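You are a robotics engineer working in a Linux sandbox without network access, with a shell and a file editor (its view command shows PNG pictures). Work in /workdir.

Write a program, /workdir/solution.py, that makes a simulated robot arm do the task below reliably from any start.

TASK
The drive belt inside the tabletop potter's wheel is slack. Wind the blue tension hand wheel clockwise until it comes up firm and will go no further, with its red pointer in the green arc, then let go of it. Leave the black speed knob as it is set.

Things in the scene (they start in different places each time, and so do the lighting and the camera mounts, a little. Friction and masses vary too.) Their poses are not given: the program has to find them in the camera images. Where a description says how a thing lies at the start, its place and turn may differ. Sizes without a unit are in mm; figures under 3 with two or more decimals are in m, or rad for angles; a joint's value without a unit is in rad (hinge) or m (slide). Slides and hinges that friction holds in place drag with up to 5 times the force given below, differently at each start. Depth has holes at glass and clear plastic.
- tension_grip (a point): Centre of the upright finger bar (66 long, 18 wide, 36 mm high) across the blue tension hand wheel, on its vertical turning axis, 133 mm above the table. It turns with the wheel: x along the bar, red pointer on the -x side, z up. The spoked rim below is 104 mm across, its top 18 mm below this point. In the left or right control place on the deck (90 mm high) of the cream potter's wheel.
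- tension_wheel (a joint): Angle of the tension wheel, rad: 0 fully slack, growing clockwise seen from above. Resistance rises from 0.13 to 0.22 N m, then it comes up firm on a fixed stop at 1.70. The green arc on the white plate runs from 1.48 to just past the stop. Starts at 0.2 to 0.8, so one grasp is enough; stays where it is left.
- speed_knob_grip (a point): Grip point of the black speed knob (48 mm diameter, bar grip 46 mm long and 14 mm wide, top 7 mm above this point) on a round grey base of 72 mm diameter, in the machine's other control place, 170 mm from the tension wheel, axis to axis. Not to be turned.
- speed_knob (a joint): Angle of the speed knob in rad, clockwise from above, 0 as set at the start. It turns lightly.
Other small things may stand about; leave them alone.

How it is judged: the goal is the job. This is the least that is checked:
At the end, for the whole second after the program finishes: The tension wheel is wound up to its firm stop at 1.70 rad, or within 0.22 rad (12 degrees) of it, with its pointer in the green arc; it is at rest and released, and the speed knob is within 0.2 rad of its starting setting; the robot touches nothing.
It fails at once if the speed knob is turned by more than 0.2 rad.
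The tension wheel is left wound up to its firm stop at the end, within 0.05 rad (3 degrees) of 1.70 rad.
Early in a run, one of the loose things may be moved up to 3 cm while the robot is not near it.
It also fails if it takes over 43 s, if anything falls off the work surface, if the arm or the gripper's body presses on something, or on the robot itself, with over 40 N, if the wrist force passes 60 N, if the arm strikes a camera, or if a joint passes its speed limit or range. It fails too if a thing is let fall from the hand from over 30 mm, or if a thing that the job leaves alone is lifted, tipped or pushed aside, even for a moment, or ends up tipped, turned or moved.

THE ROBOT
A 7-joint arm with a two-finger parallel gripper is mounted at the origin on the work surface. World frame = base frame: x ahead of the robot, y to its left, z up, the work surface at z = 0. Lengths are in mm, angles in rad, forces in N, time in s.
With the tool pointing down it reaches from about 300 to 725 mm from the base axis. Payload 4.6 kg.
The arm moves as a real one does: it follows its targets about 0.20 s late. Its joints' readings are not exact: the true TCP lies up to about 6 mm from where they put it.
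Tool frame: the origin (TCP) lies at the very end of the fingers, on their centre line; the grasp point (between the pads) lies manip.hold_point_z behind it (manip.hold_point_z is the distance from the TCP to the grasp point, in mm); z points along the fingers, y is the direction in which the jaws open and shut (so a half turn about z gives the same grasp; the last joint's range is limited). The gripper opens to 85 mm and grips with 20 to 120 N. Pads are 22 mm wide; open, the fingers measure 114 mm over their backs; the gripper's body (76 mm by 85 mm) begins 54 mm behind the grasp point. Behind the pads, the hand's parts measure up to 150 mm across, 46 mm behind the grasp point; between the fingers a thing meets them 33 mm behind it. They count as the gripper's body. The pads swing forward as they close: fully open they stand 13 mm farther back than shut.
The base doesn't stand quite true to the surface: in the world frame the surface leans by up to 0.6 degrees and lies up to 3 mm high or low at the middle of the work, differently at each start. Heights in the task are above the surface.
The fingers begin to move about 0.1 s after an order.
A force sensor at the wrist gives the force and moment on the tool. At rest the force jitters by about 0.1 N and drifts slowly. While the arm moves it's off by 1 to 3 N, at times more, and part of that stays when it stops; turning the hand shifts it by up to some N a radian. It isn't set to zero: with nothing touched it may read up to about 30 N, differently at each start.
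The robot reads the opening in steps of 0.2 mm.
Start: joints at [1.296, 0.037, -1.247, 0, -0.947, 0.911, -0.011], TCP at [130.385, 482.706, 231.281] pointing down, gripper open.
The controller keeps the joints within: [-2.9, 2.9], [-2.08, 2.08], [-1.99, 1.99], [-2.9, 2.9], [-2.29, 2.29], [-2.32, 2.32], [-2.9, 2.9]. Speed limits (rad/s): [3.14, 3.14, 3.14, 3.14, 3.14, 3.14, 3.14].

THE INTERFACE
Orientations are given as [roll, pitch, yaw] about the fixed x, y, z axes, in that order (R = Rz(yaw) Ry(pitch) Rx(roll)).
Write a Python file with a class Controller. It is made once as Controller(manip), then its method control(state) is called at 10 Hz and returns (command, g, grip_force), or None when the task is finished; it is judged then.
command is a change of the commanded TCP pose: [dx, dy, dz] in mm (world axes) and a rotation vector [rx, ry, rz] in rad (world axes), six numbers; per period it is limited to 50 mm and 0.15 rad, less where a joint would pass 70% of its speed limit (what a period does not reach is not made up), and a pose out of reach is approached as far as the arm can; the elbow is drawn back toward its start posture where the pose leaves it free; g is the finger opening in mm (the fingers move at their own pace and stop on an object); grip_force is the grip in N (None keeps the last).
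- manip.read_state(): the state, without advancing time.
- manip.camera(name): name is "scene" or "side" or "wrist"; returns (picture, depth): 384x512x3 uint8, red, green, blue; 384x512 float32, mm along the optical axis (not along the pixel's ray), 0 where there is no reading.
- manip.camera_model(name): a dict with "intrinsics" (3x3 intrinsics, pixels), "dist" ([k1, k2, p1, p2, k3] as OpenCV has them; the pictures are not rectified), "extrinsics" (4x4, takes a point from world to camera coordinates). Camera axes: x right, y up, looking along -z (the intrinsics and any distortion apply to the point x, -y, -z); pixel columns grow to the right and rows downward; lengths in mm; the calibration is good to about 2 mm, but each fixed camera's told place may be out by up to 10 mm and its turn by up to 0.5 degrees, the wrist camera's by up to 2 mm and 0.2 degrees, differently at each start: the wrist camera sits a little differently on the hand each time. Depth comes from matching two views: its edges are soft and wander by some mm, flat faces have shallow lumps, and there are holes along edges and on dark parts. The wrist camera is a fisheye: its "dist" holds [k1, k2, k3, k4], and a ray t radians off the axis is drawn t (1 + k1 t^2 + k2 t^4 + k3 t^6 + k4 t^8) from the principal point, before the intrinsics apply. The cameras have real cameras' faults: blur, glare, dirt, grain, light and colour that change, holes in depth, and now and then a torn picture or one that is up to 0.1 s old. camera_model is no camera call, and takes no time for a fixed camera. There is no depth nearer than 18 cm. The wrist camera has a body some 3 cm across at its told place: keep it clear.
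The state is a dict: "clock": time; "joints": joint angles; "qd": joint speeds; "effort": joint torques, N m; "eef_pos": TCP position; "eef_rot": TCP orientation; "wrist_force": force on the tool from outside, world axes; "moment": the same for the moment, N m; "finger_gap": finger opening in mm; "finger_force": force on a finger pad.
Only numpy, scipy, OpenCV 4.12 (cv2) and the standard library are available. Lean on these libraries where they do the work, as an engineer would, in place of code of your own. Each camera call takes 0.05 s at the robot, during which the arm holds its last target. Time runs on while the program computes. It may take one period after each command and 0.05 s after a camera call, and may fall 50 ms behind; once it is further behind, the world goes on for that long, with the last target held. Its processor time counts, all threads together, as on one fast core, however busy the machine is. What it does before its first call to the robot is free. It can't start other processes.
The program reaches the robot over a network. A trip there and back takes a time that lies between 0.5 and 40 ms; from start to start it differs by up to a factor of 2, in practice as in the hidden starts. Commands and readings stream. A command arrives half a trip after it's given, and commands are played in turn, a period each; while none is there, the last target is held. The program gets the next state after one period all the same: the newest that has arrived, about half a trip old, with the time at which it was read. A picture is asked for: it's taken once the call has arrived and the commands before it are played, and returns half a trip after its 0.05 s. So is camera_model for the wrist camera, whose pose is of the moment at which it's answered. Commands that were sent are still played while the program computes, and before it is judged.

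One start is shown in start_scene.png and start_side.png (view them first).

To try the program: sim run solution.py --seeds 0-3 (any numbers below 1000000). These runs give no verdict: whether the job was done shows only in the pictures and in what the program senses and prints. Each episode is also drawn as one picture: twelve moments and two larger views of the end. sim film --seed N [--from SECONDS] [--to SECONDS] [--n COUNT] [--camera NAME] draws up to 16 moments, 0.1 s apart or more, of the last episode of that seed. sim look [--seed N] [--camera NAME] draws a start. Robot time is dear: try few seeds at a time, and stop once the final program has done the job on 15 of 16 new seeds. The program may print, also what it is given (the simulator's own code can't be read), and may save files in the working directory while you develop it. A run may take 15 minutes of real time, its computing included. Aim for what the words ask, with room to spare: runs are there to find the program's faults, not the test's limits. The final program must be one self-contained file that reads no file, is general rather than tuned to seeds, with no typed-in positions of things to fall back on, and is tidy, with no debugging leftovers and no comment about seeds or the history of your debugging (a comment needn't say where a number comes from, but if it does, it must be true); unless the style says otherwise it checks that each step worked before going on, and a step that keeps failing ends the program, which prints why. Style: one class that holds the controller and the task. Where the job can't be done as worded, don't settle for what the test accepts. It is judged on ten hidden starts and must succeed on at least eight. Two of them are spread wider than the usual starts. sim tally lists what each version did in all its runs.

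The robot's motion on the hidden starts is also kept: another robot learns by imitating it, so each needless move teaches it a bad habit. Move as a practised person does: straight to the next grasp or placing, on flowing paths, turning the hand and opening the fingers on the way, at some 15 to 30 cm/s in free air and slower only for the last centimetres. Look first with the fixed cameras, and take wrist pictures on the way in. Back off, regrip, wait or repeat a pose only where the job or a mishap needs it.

View /workdir/start_scene.png

View /workdir/start_side.png

```bash
cd /workdir; ls -la; sim --help; sim run --help; sim look --help; python3 -c "import cv2,scipy,numpy;print(cv2.__version__,scipy.__version__,numpy.__version__)"; nproc
```

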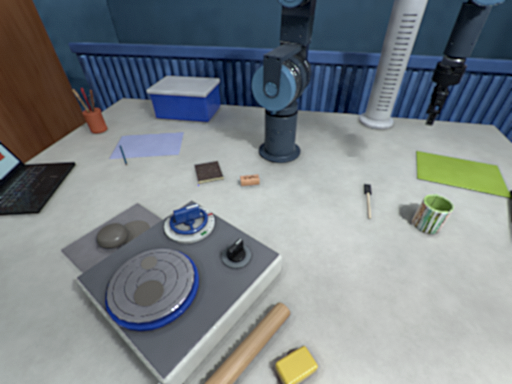

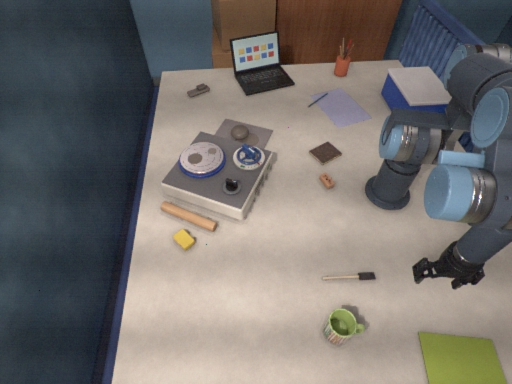

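```text
total 528
drwxr-xr-x  3 agent agent   4096 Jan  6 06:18 .
drwxr-xr-x 23 root  root    4096 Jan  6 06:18 ..
drwxr-xr-x  2 agent agent   4096 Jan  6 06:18 pics
-rw-r--r--  1 agent agent 268935 Jan  1  1970 start_scene.png
-rw-r--r--  1 agent agent 256073 Jan  1  1970 start_side.png
usage: sim [-h] {run,look,film,tally} ...

positional arguments:
  {run,look,film,tally}

options:
  -h, --help            show this help message and exit
usage: sim run [-h] [--seeds SEEDS] [--film] program

positional arguments:
  program

options:
  -h, --help     show this help message and exit
  --seeds SEEDS
  --film
usage: sim look [-h] [--seed SEED] [--camera CAMERA]

options:
  -h, --help       show this help message and exit
  --seed SEED
  --camera CAMERA
4.12.0 1.16.1 2.3.5
4
```

```bash
cd /workdir; for s in 1 2 3 4 5 6; do sim look --seed $s; done; sim look --seed 1 --camera wrist; ls pics; sim film --help; sim tally
```

```text
picture: /workdir/pics/look_1.png
picture: /workdir/pics/look_2.png
picture: /workdir/pics/look_3.png
picture: /workdir/pics/look_4.png
picture: /workdir/pics/look_5.png
picture: /workdir/pics/look_6.png
picture: /workdir/pics/look_7.png
look_1.png
look_2.png
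look_3.png
look_4.png
look_5.png
look_6.png
look_7.png
usage: sim film [-h] [--seed SEED] [--from START] [--to STOP] [--n N]
                [--camera CAMERA]

options:
  -h, --help       show this help message and exit
  --seed SEED
  --from START
  --to STOP
  --n N
  --camera CAMERA
no runs yet
```

```bash
cd /workdir; python3 -c "
import cv2,numpy as np
ims=[cv2.imread(f'pics/look_{i}.png') for i in range(1,8)]
print([i.shape for i in ims])
"
```

View /workdir/pics/look_1.png

View /workdir/pics/look_7.png

```text
[(384, 512, 3), (384, 512, 3), (384, 512, 3), (384, 512, 3), (384, 512, 3), (384, 512, 3), (384, 512, 3)]
```

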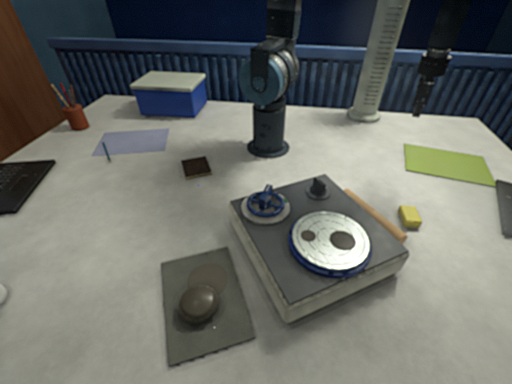

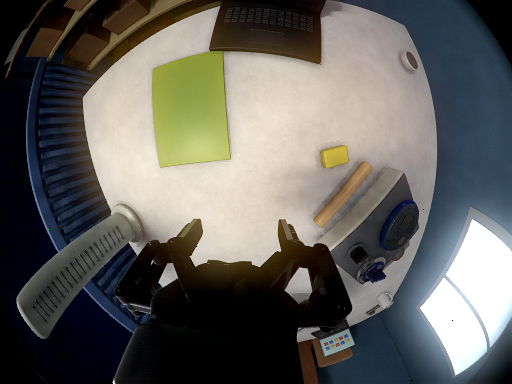

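```bash
cd /workdir; mkdir -p data; cat > cap.py <<'E'
import numpy as np, pickle, time, os
class Controller:
    def __init__(s, m):
        s.m=m
    def control(s, st):
        d={'state':st,'hp':s.m.hold_point_z}
        for n in ('scene','side','wrist'):
            d[n]=(s.m.camera(n), s.m.camera_model(n))
        k=len(os.listdir('data'))
        pickle.dump(d,open(f'data/cap_{k}.pkl','wb'))
        if k==0:
            print(st, d['hp']); 
            for n in ('scene','side','wrist'): print(d[n][1])
        print(s.m.read_state()['clock'])
        return None
E
sim run cap.py --seeds 0-7; ls data pics
```

```text
seed 0: ran (1.56 s)
  peaks (forces smoothed over 0.04 s; joint_speed as a share of its limit): {'wrist_N': 0.06, 'joint_speed': 0.0}
  printed:
    0.25
seed 1: ran (1.52 s)
  peaks (forces smoothed over 0.04 s; joint_speed as a share of its limit): {'wrist_N': 0.02, 'joint_speed': 0.0}
  printed:
    0.2083
seed 2: ran (1.52 s)
  peaks (forces smoothed over 0.04 s; joint_speed as a share of its limit): {'wrist_N': 0.05, 'joint_speed': 0.0}
  printed:
    {'clock': 0.0, 'joints': array([ 1.29572261e+00,  3.71304625e-02, -1.24719947e+00,  6.18081490e-05,
           -9.47201551e-01,  9.10717291e-01, -1.12962700e-02]), 'qd': array([ 0.00233152,  0.00028129,  0.0024126 , -0.0024678 ,  0.00108058,
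            0.00070548,  0.00056707]), 'effort': array([-3.32612673e-02, -5.57783923e+01,  4.82322145e+01, -2.42902780e+00,
            5.32102031e+00,  1.21080902e-02, -1.11333723e-02]), 'eef_pos': array([130.28964059, 482.51687564, 231.04637005]), 'eef_rot': array([-3.14152598e+00,  6.55415735e-04,  1.30700248e+00]), 'wrist_force': array([ -0.58457136,  -5.68866315, -22.09318729]), 'moment': array([ 0.16911104,  0.3159771 , -0.08714412]), 'finger_force': 0.0, 'finger_gap': 85.412} 18.700000000000003
    {'intrinsics': array([[269.71428571,   0.        , 259.38571429],
           [  0.        , 269.71428571, 206.35714286],
           [  0.        ,   0.        ,   1.        ]]), 'dist': array([-0.015,  0.   ,  0.   ,  0.   ,  0.   ]), 'extrinsics': array([[-2.21936934e-01,  9.75035102e-01, -7.10963749e-03,
             1.04426959e+02],
           [-6.70487445e-01, -1.47313839e-01,  7.27148691e-01,
             2.75183059e+02],
           [ 7.07948150e-01,  1.66148074e-01,  6.86443176e-01,
            -1.18125736e+03],
           [ 0.00000000e+00,  0.00000000e+00,  0.00000000e+00,
             1.00000000e+00]])}
    {'intrinsics': array([[313.136,   0.   , 255.148],
           [  0.   , 312.776, 190.724],
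           [  0.   ,   0.   ,   1.   ]]), 'dist': array([-0.05472,  0.0615 ,  0.0004 ,  0.00075, -0.02051]), 'extrinsics': array([[-9.97481674e-01,  7.09043574e-02, -1.69749239e-03,
             5.71031557e+02],
           [-5.60193586e-02, -7.72949477e-01,  6.31989666e-01,
            -4.54701733e+01],
           [ 4.34987453e-02,  6.30493202e-01,  7.74974955e-01,
            -1.32956250e+03],
           [ 0.00000000e+00,  0.00000000e+00,  0.00000000e+00,
             1.00000000e+00]])}
    {'intrinsics': array([[138.37333333,   0.        , 255.5       ],
           [  0.        , 138.37333333, 191.5       ],
           [  0.        ,   0.        ,   1.        ]]), 'dist': array([ 0.1158, -0.0274,  0.    ,  0.    ]), 'extrinsics': array([[ 9.65462796e-01, -2.60539500e-01, -8.71342145e-04,
            -1.69706036e+01],
           [ 2.46323132e-01,  9.13861679e-01, -3.22771972e-01,
            -4.31648615e+02],
           [ 8.48911344e-02,  3.11409699e-01,  9.46476357e-01,
            -5.41654227e+02],
           [ 0.00000000e+00,  0.00000000e+00,  0.00000000e+00,
             1.00000000e+00]])}
    0.2167
seed 3: ran (1.52 s)
  peaks (forces smoothed over 0.04 s; joint_speed as a share of its limit): {'wrist_N': 0.04, 'joint_speed': 0.0}
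  printed:
    0.2083
seed 4: ran (1.55 s)
  peaks (forces smoothed over 0.04 s; joint_speed as a share of its limit): {'wrist_N': 0.03, 'joint_speed': 0.0}
  printed:
    0.2417
seed 5: ran (1.52 s)
  peaks (forces smoothed over 0.04 s; joint_speed as a share of its limit): {'wrist_N': 0.04, 'joint_speed': 0.0}
  printed:
    0.2083
seed 6: ran (1.56 s)
  peaks (forces smoothed over 0.04 s; joint_speed as a share of its limit): {'wrist_N': 0.03, 'joint_speed': 0.0}
  printed:
    0.25
seed 7: ran (1.57 s)
  peaks (forces smoothed over 0.04 s; joint_speed as a share of its limit): {'wrist_N': 0.04, 'joint_speed': 0.0}
  printed:
    0.2583
8 run
data:
cap_0.pkl
cap_1.pkl
cap_2.pkl
cap_3.pkl
cap_4.pkl
cap_5.pkl
cap_6.pkl
cap_7.pkl

pics:
look_1.png
look_2.png
look_3.png
look_4.png
look_5.png
look_6.png
look_7.png
```

```bash
cd /workdir; cat > v1.py <<'E'
import pickle,cv2,numpy as np
def cloud(dep,m):
    K=m['intrinsics'];E=m['extrinsics']
    uv=np.stack(np.meshgrid(np.arange(512.),np.arange(384.)),-1).reshape(-1,1,2)
    n=cv2.undistortPoints(uv,K,m['dist']).reshape(384,512,2)
    c=np.dstack([n[...,0]*dep,-n[...,1]*dep,-dep])
    return (c-E[:3,3])@E[:3,:3]
if __name__=='__main__':
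  for cam in ('scene','side'):
    T=[];H=[]
    for k in range(8):
        d=pickle.load(open(f'data/cap_{k}.pkl','rb'))
        (im,dep),m=d[cam]
        P=cloud(dep,m)
        T.append(im[...,::-1])
        h=cv2.applyColorMap(np.clip((P[...,2]+20)/180*255,0,255).astype('u1'),cv2.COLORMAP_JET);h[dep==0]=0
        H.append(h)
    cv2.imwrite(f'pics/{cam}.png',np.vstack([np.hstack(T[:4]),np.hstack(H[:4]),np.hstack(T[4:]),np.hstack(H[4:])]))
E
python3 v1.py
```

View /workdir/pics/scene.png

View /workdir/pics/side.png

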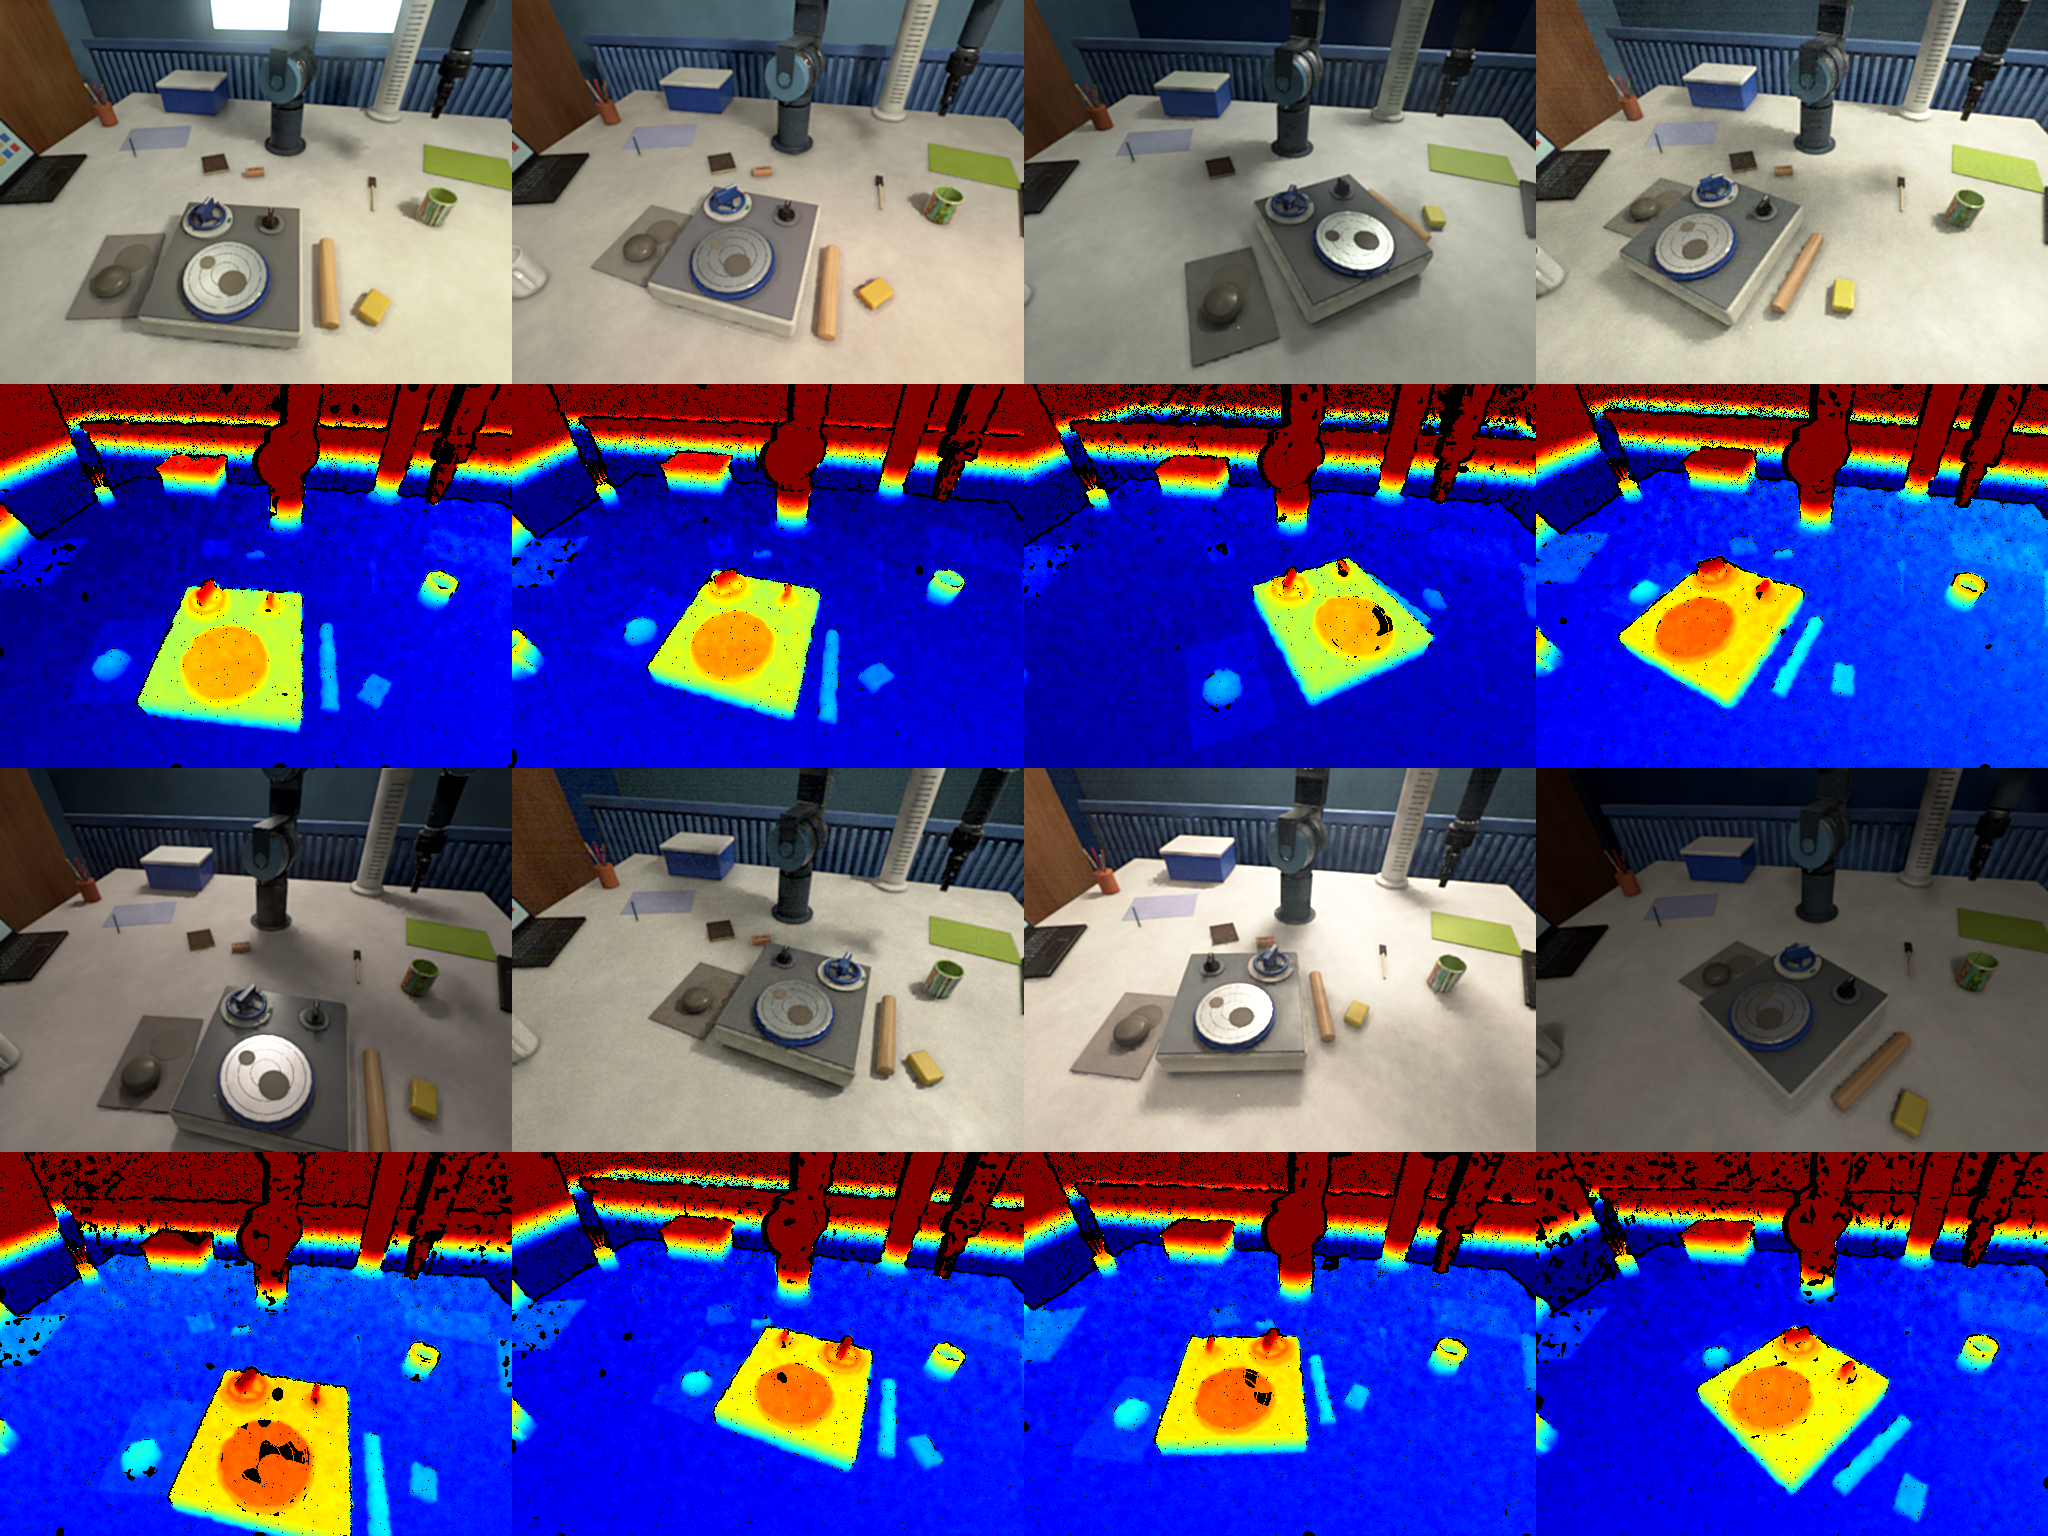

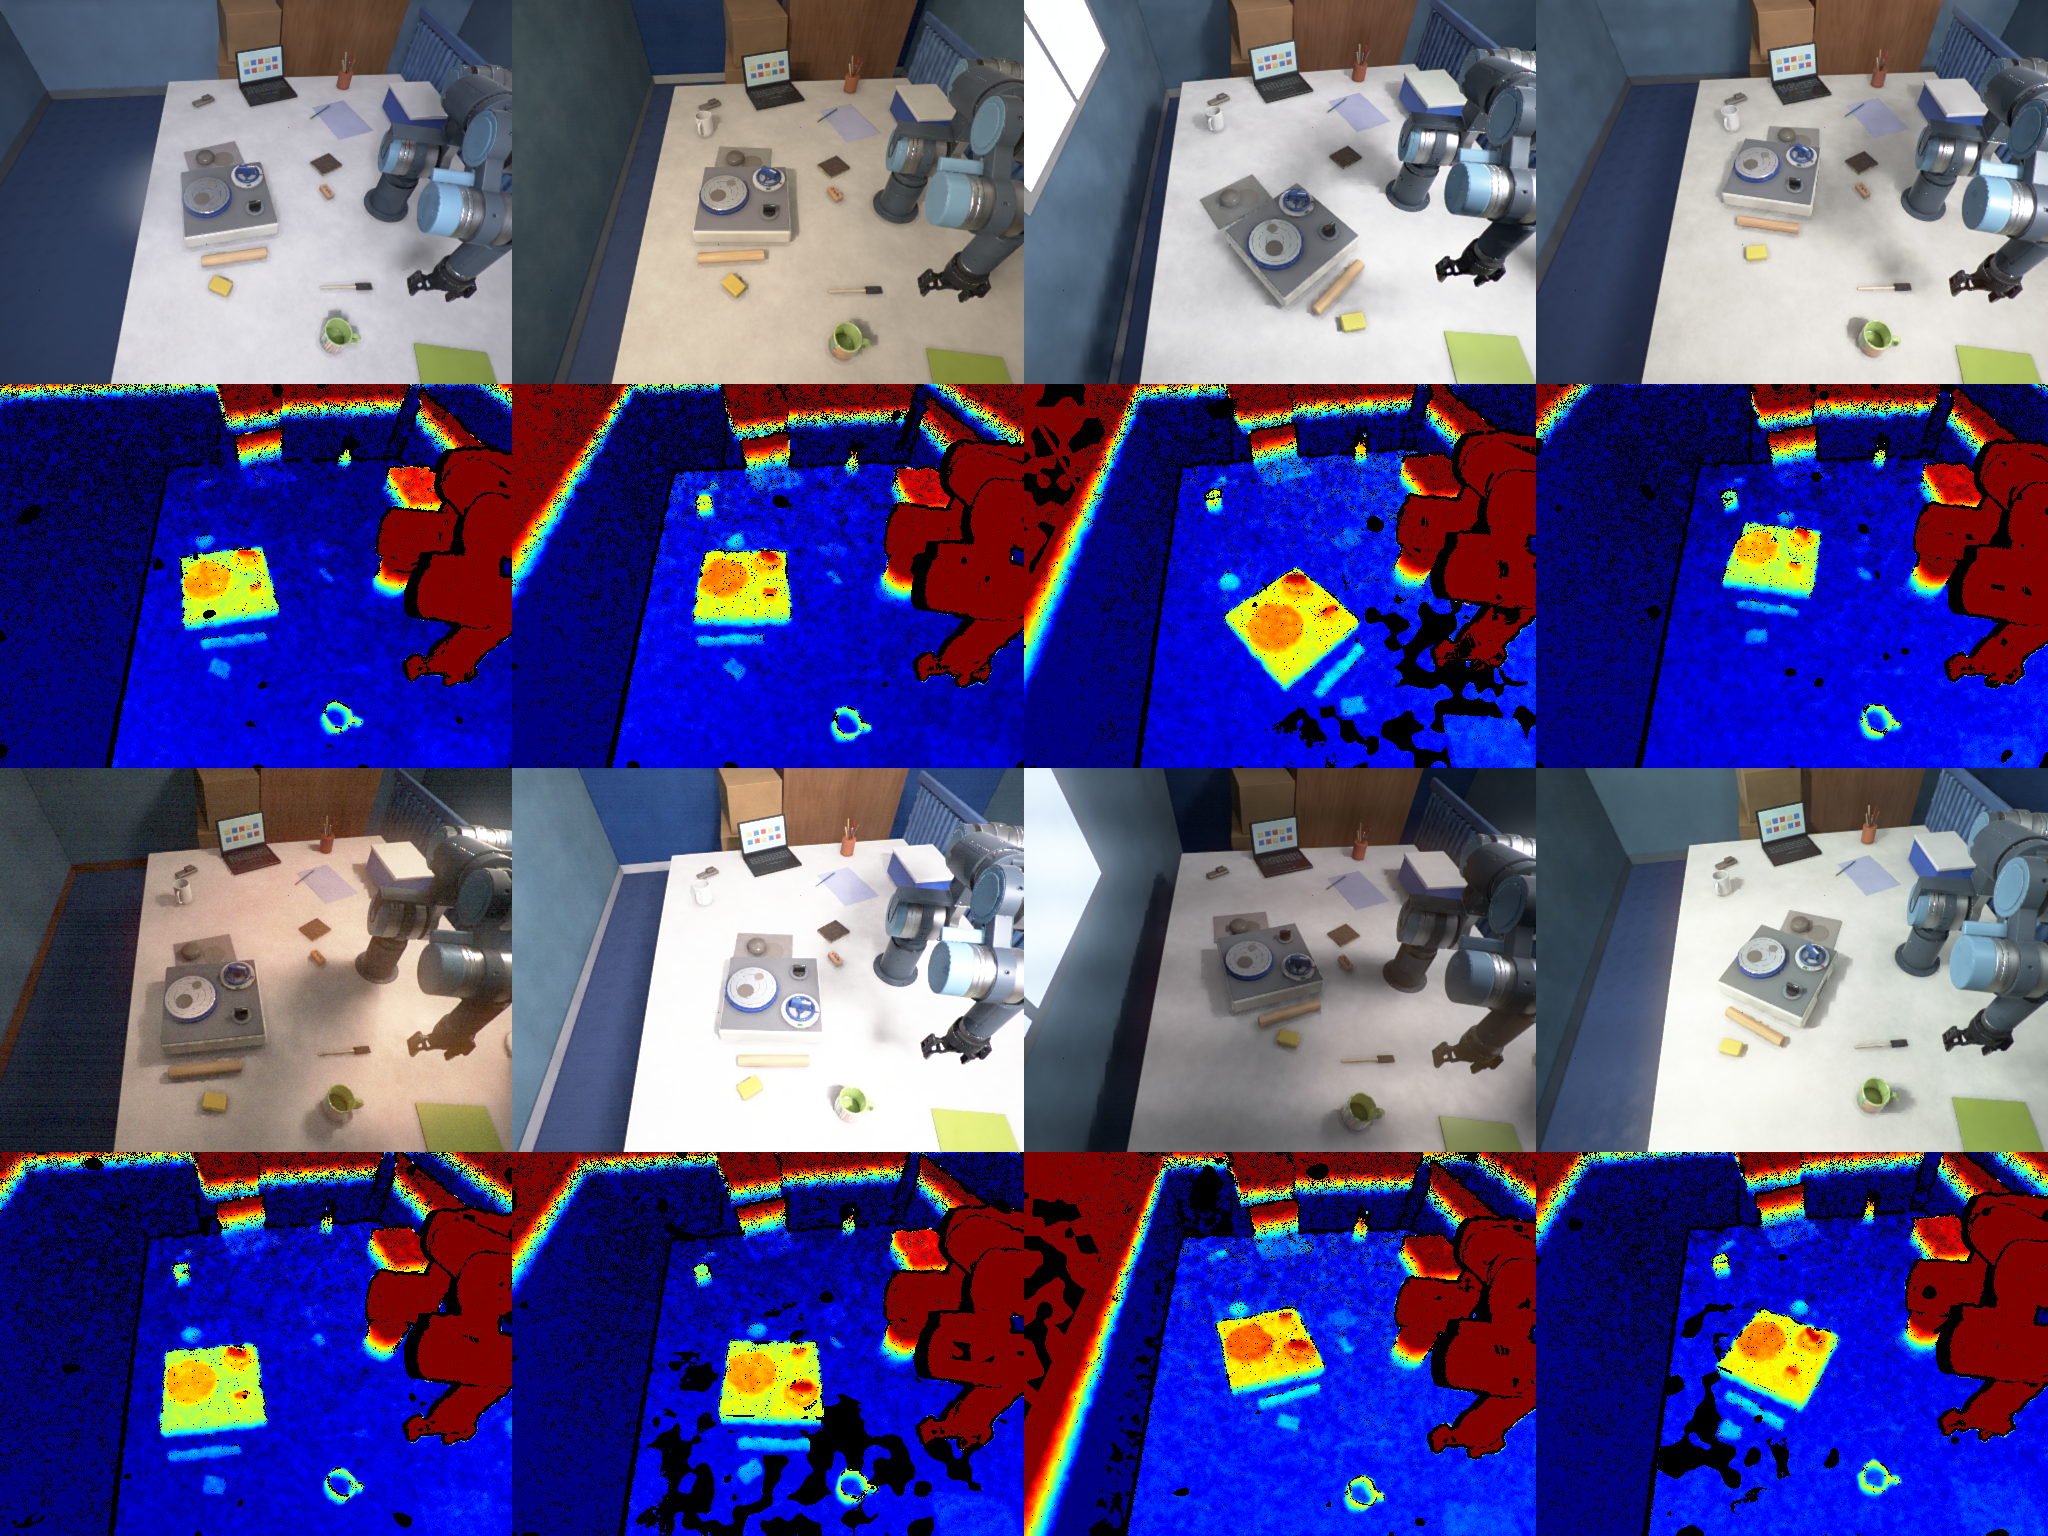

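```bash
cd /workdir; cat > v2.py <<'E'
import pickle,cv2,numpy as np
from v1 import cloud
from scipy import ndimage as ni
rows=[]
for k in range(8):
    d=pickle.load(open(f'data/cap_{k}.pkl','rb'))
    row=[]
    for cam in ('scene','side'):
        (im,dep),m=d[cam]
        P=cloud(dep,m)
        ok=(dep>0)&(P[...,0]>250)&(P[...,0]<900)&(abs(P[...,1])<450)
        t=ok&(abs(P[...,2])<20)
        A=np.c_[P[t][:,:2],np.ones(t.sum())];z=P[t][:,2];w=np.ones(len(z),bool)
        for _ in range(4):
            c=np.linalg.lstsq(A[w],z[w],rcond=None)[0];w=abs(A@c-z)<4
        h=P[...,2]-P[...,:2]@c[:2]-c[2]
        lab,n=ni.label(ok&(h>75)&(h<170)); big=lab==np.argmax(np.bincount(lab.ravel())[1:])+1
        top=big&(h>135)
        lab,n=ni.label(top); top=lab==np.argmax(np.bincount(lab.ravel())[1:])+1
        v,u=np.nonzero(top);u=int(u.mean());v=int(v.mean())
        print(k,cam,np.round(c,3),np.round(P[top].mean(0)),top.sum(),np.round(np.percentile(h[top],[50,90])),np.round(cv2.minAreaRect(P[big&(h<100)&(h>85)][:,:2].astype('f4'))[1]), np.round(-m['extrinsics'][:3,:3].T@m['extrinsics'][:3,3]))
        sl=np.s_[v-26:v+38,u-32:u+32]
        hh=cv2.applyColorMap(np.clip((h-80)/80*255,0,255).astype('u1'),cv2.COLORMAP_JET);hh[dep==0]=0
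        row+= [cv2.resize(im[sl][...,::-1],(256,256),interpolation=cv2.INTER_CUBIC),cv2.resize(hh[sl],(256,256),interpolation=0)]
    rows.append(np.hstack(row))
cv2.imwrite('pics/z.png',np.hstack([np.vstack(rows[:4]),np.vstack(rows[4:])]))
E
python3 v2.py
```

View /workdir/pics/z.png

```text
0 scene [ 2.000e-03  1.400e-02 -8.953e+00] [ 585. -117.  136.] 193 [147. 151.] [364. 331.] [1044.  135.  612.]
0 side [ 9.0000e-03  6.0000e-03 -1.3286e+01] [ 602. -113.  132.] 38 [140. 144.] [343. 325.] [ 625.  763. 1060.]
1 scene [ 1.1000e-02 -0.0000e+00 -1.2436e+01] [ 527. -112.  138.] 146 [145. 151.] [329. 350.] [1039.  123.  615.]
1 side [ 1.100e-02 -8.000e-03 -8.162e+00] [ 521. -112.  142.] 70 [143. 150.] [336. 347.] [ 599.  774. 1021.]
2 scene [-6.000e-03  4.000e-03 -6.411e+00] [493.  51. 138.] 127 [149. 154.] [353. 335.] [1036.  110.  582.]
2 side [-1.200e-02 -2.000e-03  8.013e+00] [491.  55. 147.] 99 [146. 153.] [346. 330.] [ 638.  764. 1032.]
3 scene [-6.000e-03  1.200e-02  1.177e+01] [ 490. -224.  151.] 159 [146. 151.] [334. 351.] [1027.  126.  632.]
3 side [-0.006  0.008 -2.126] [ 485. -220.  135.] 52 [142. 149.] [342. 346.] [ 630.  744. 1025.]
4 scene [-1.0000e-02 -1.0000e-03  1.4457e+01] [602.  29. 154.] 186 [147. 151.] [331. 350.] [1046.  150.  615.]
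4 side [-7.000e-03  1.000e-03 -3.314e+00] [604.  28. 136.] 83 [144. 149.] [327. 348.] [ 651.  737. 1049.]
5 scene [-5.000e-03  5.000e-03  6.536e+00] [462. 199. 151.] 120 [147. 151.] [328. 348.] [1035.  115.  613.]
5 side [-2.000e-03  1.200e-02 -4.223e+00] [447. 204. 143.] 125 [145. 153.] [328. 350.] [ 610.  751. 1046.]
6 scene [-4.000e-03  1.000e-03  8.815e+00] [475.  -9. 152.] 132 [146. 150.] [350. 328.] [1034.  126.  620.]
6 side [-2.000e-03 -1.000e-03  7.985e+00] [463.   4. 148.] 65 [140. 144.] [349. 328.] [ 636.  752. 1038.]
7 scene [-1.000e-03  1.000e-02  2.271e+00] [450.   5. 146.] 164 [145. 149.] [331. 350.] [1017.  111.  591.]
7 side [ 0.003  0.008 -0.156] [455.  11. 145.] 68 [144. 149.] [334. 354.] [ 605.  739. 1048.]
```

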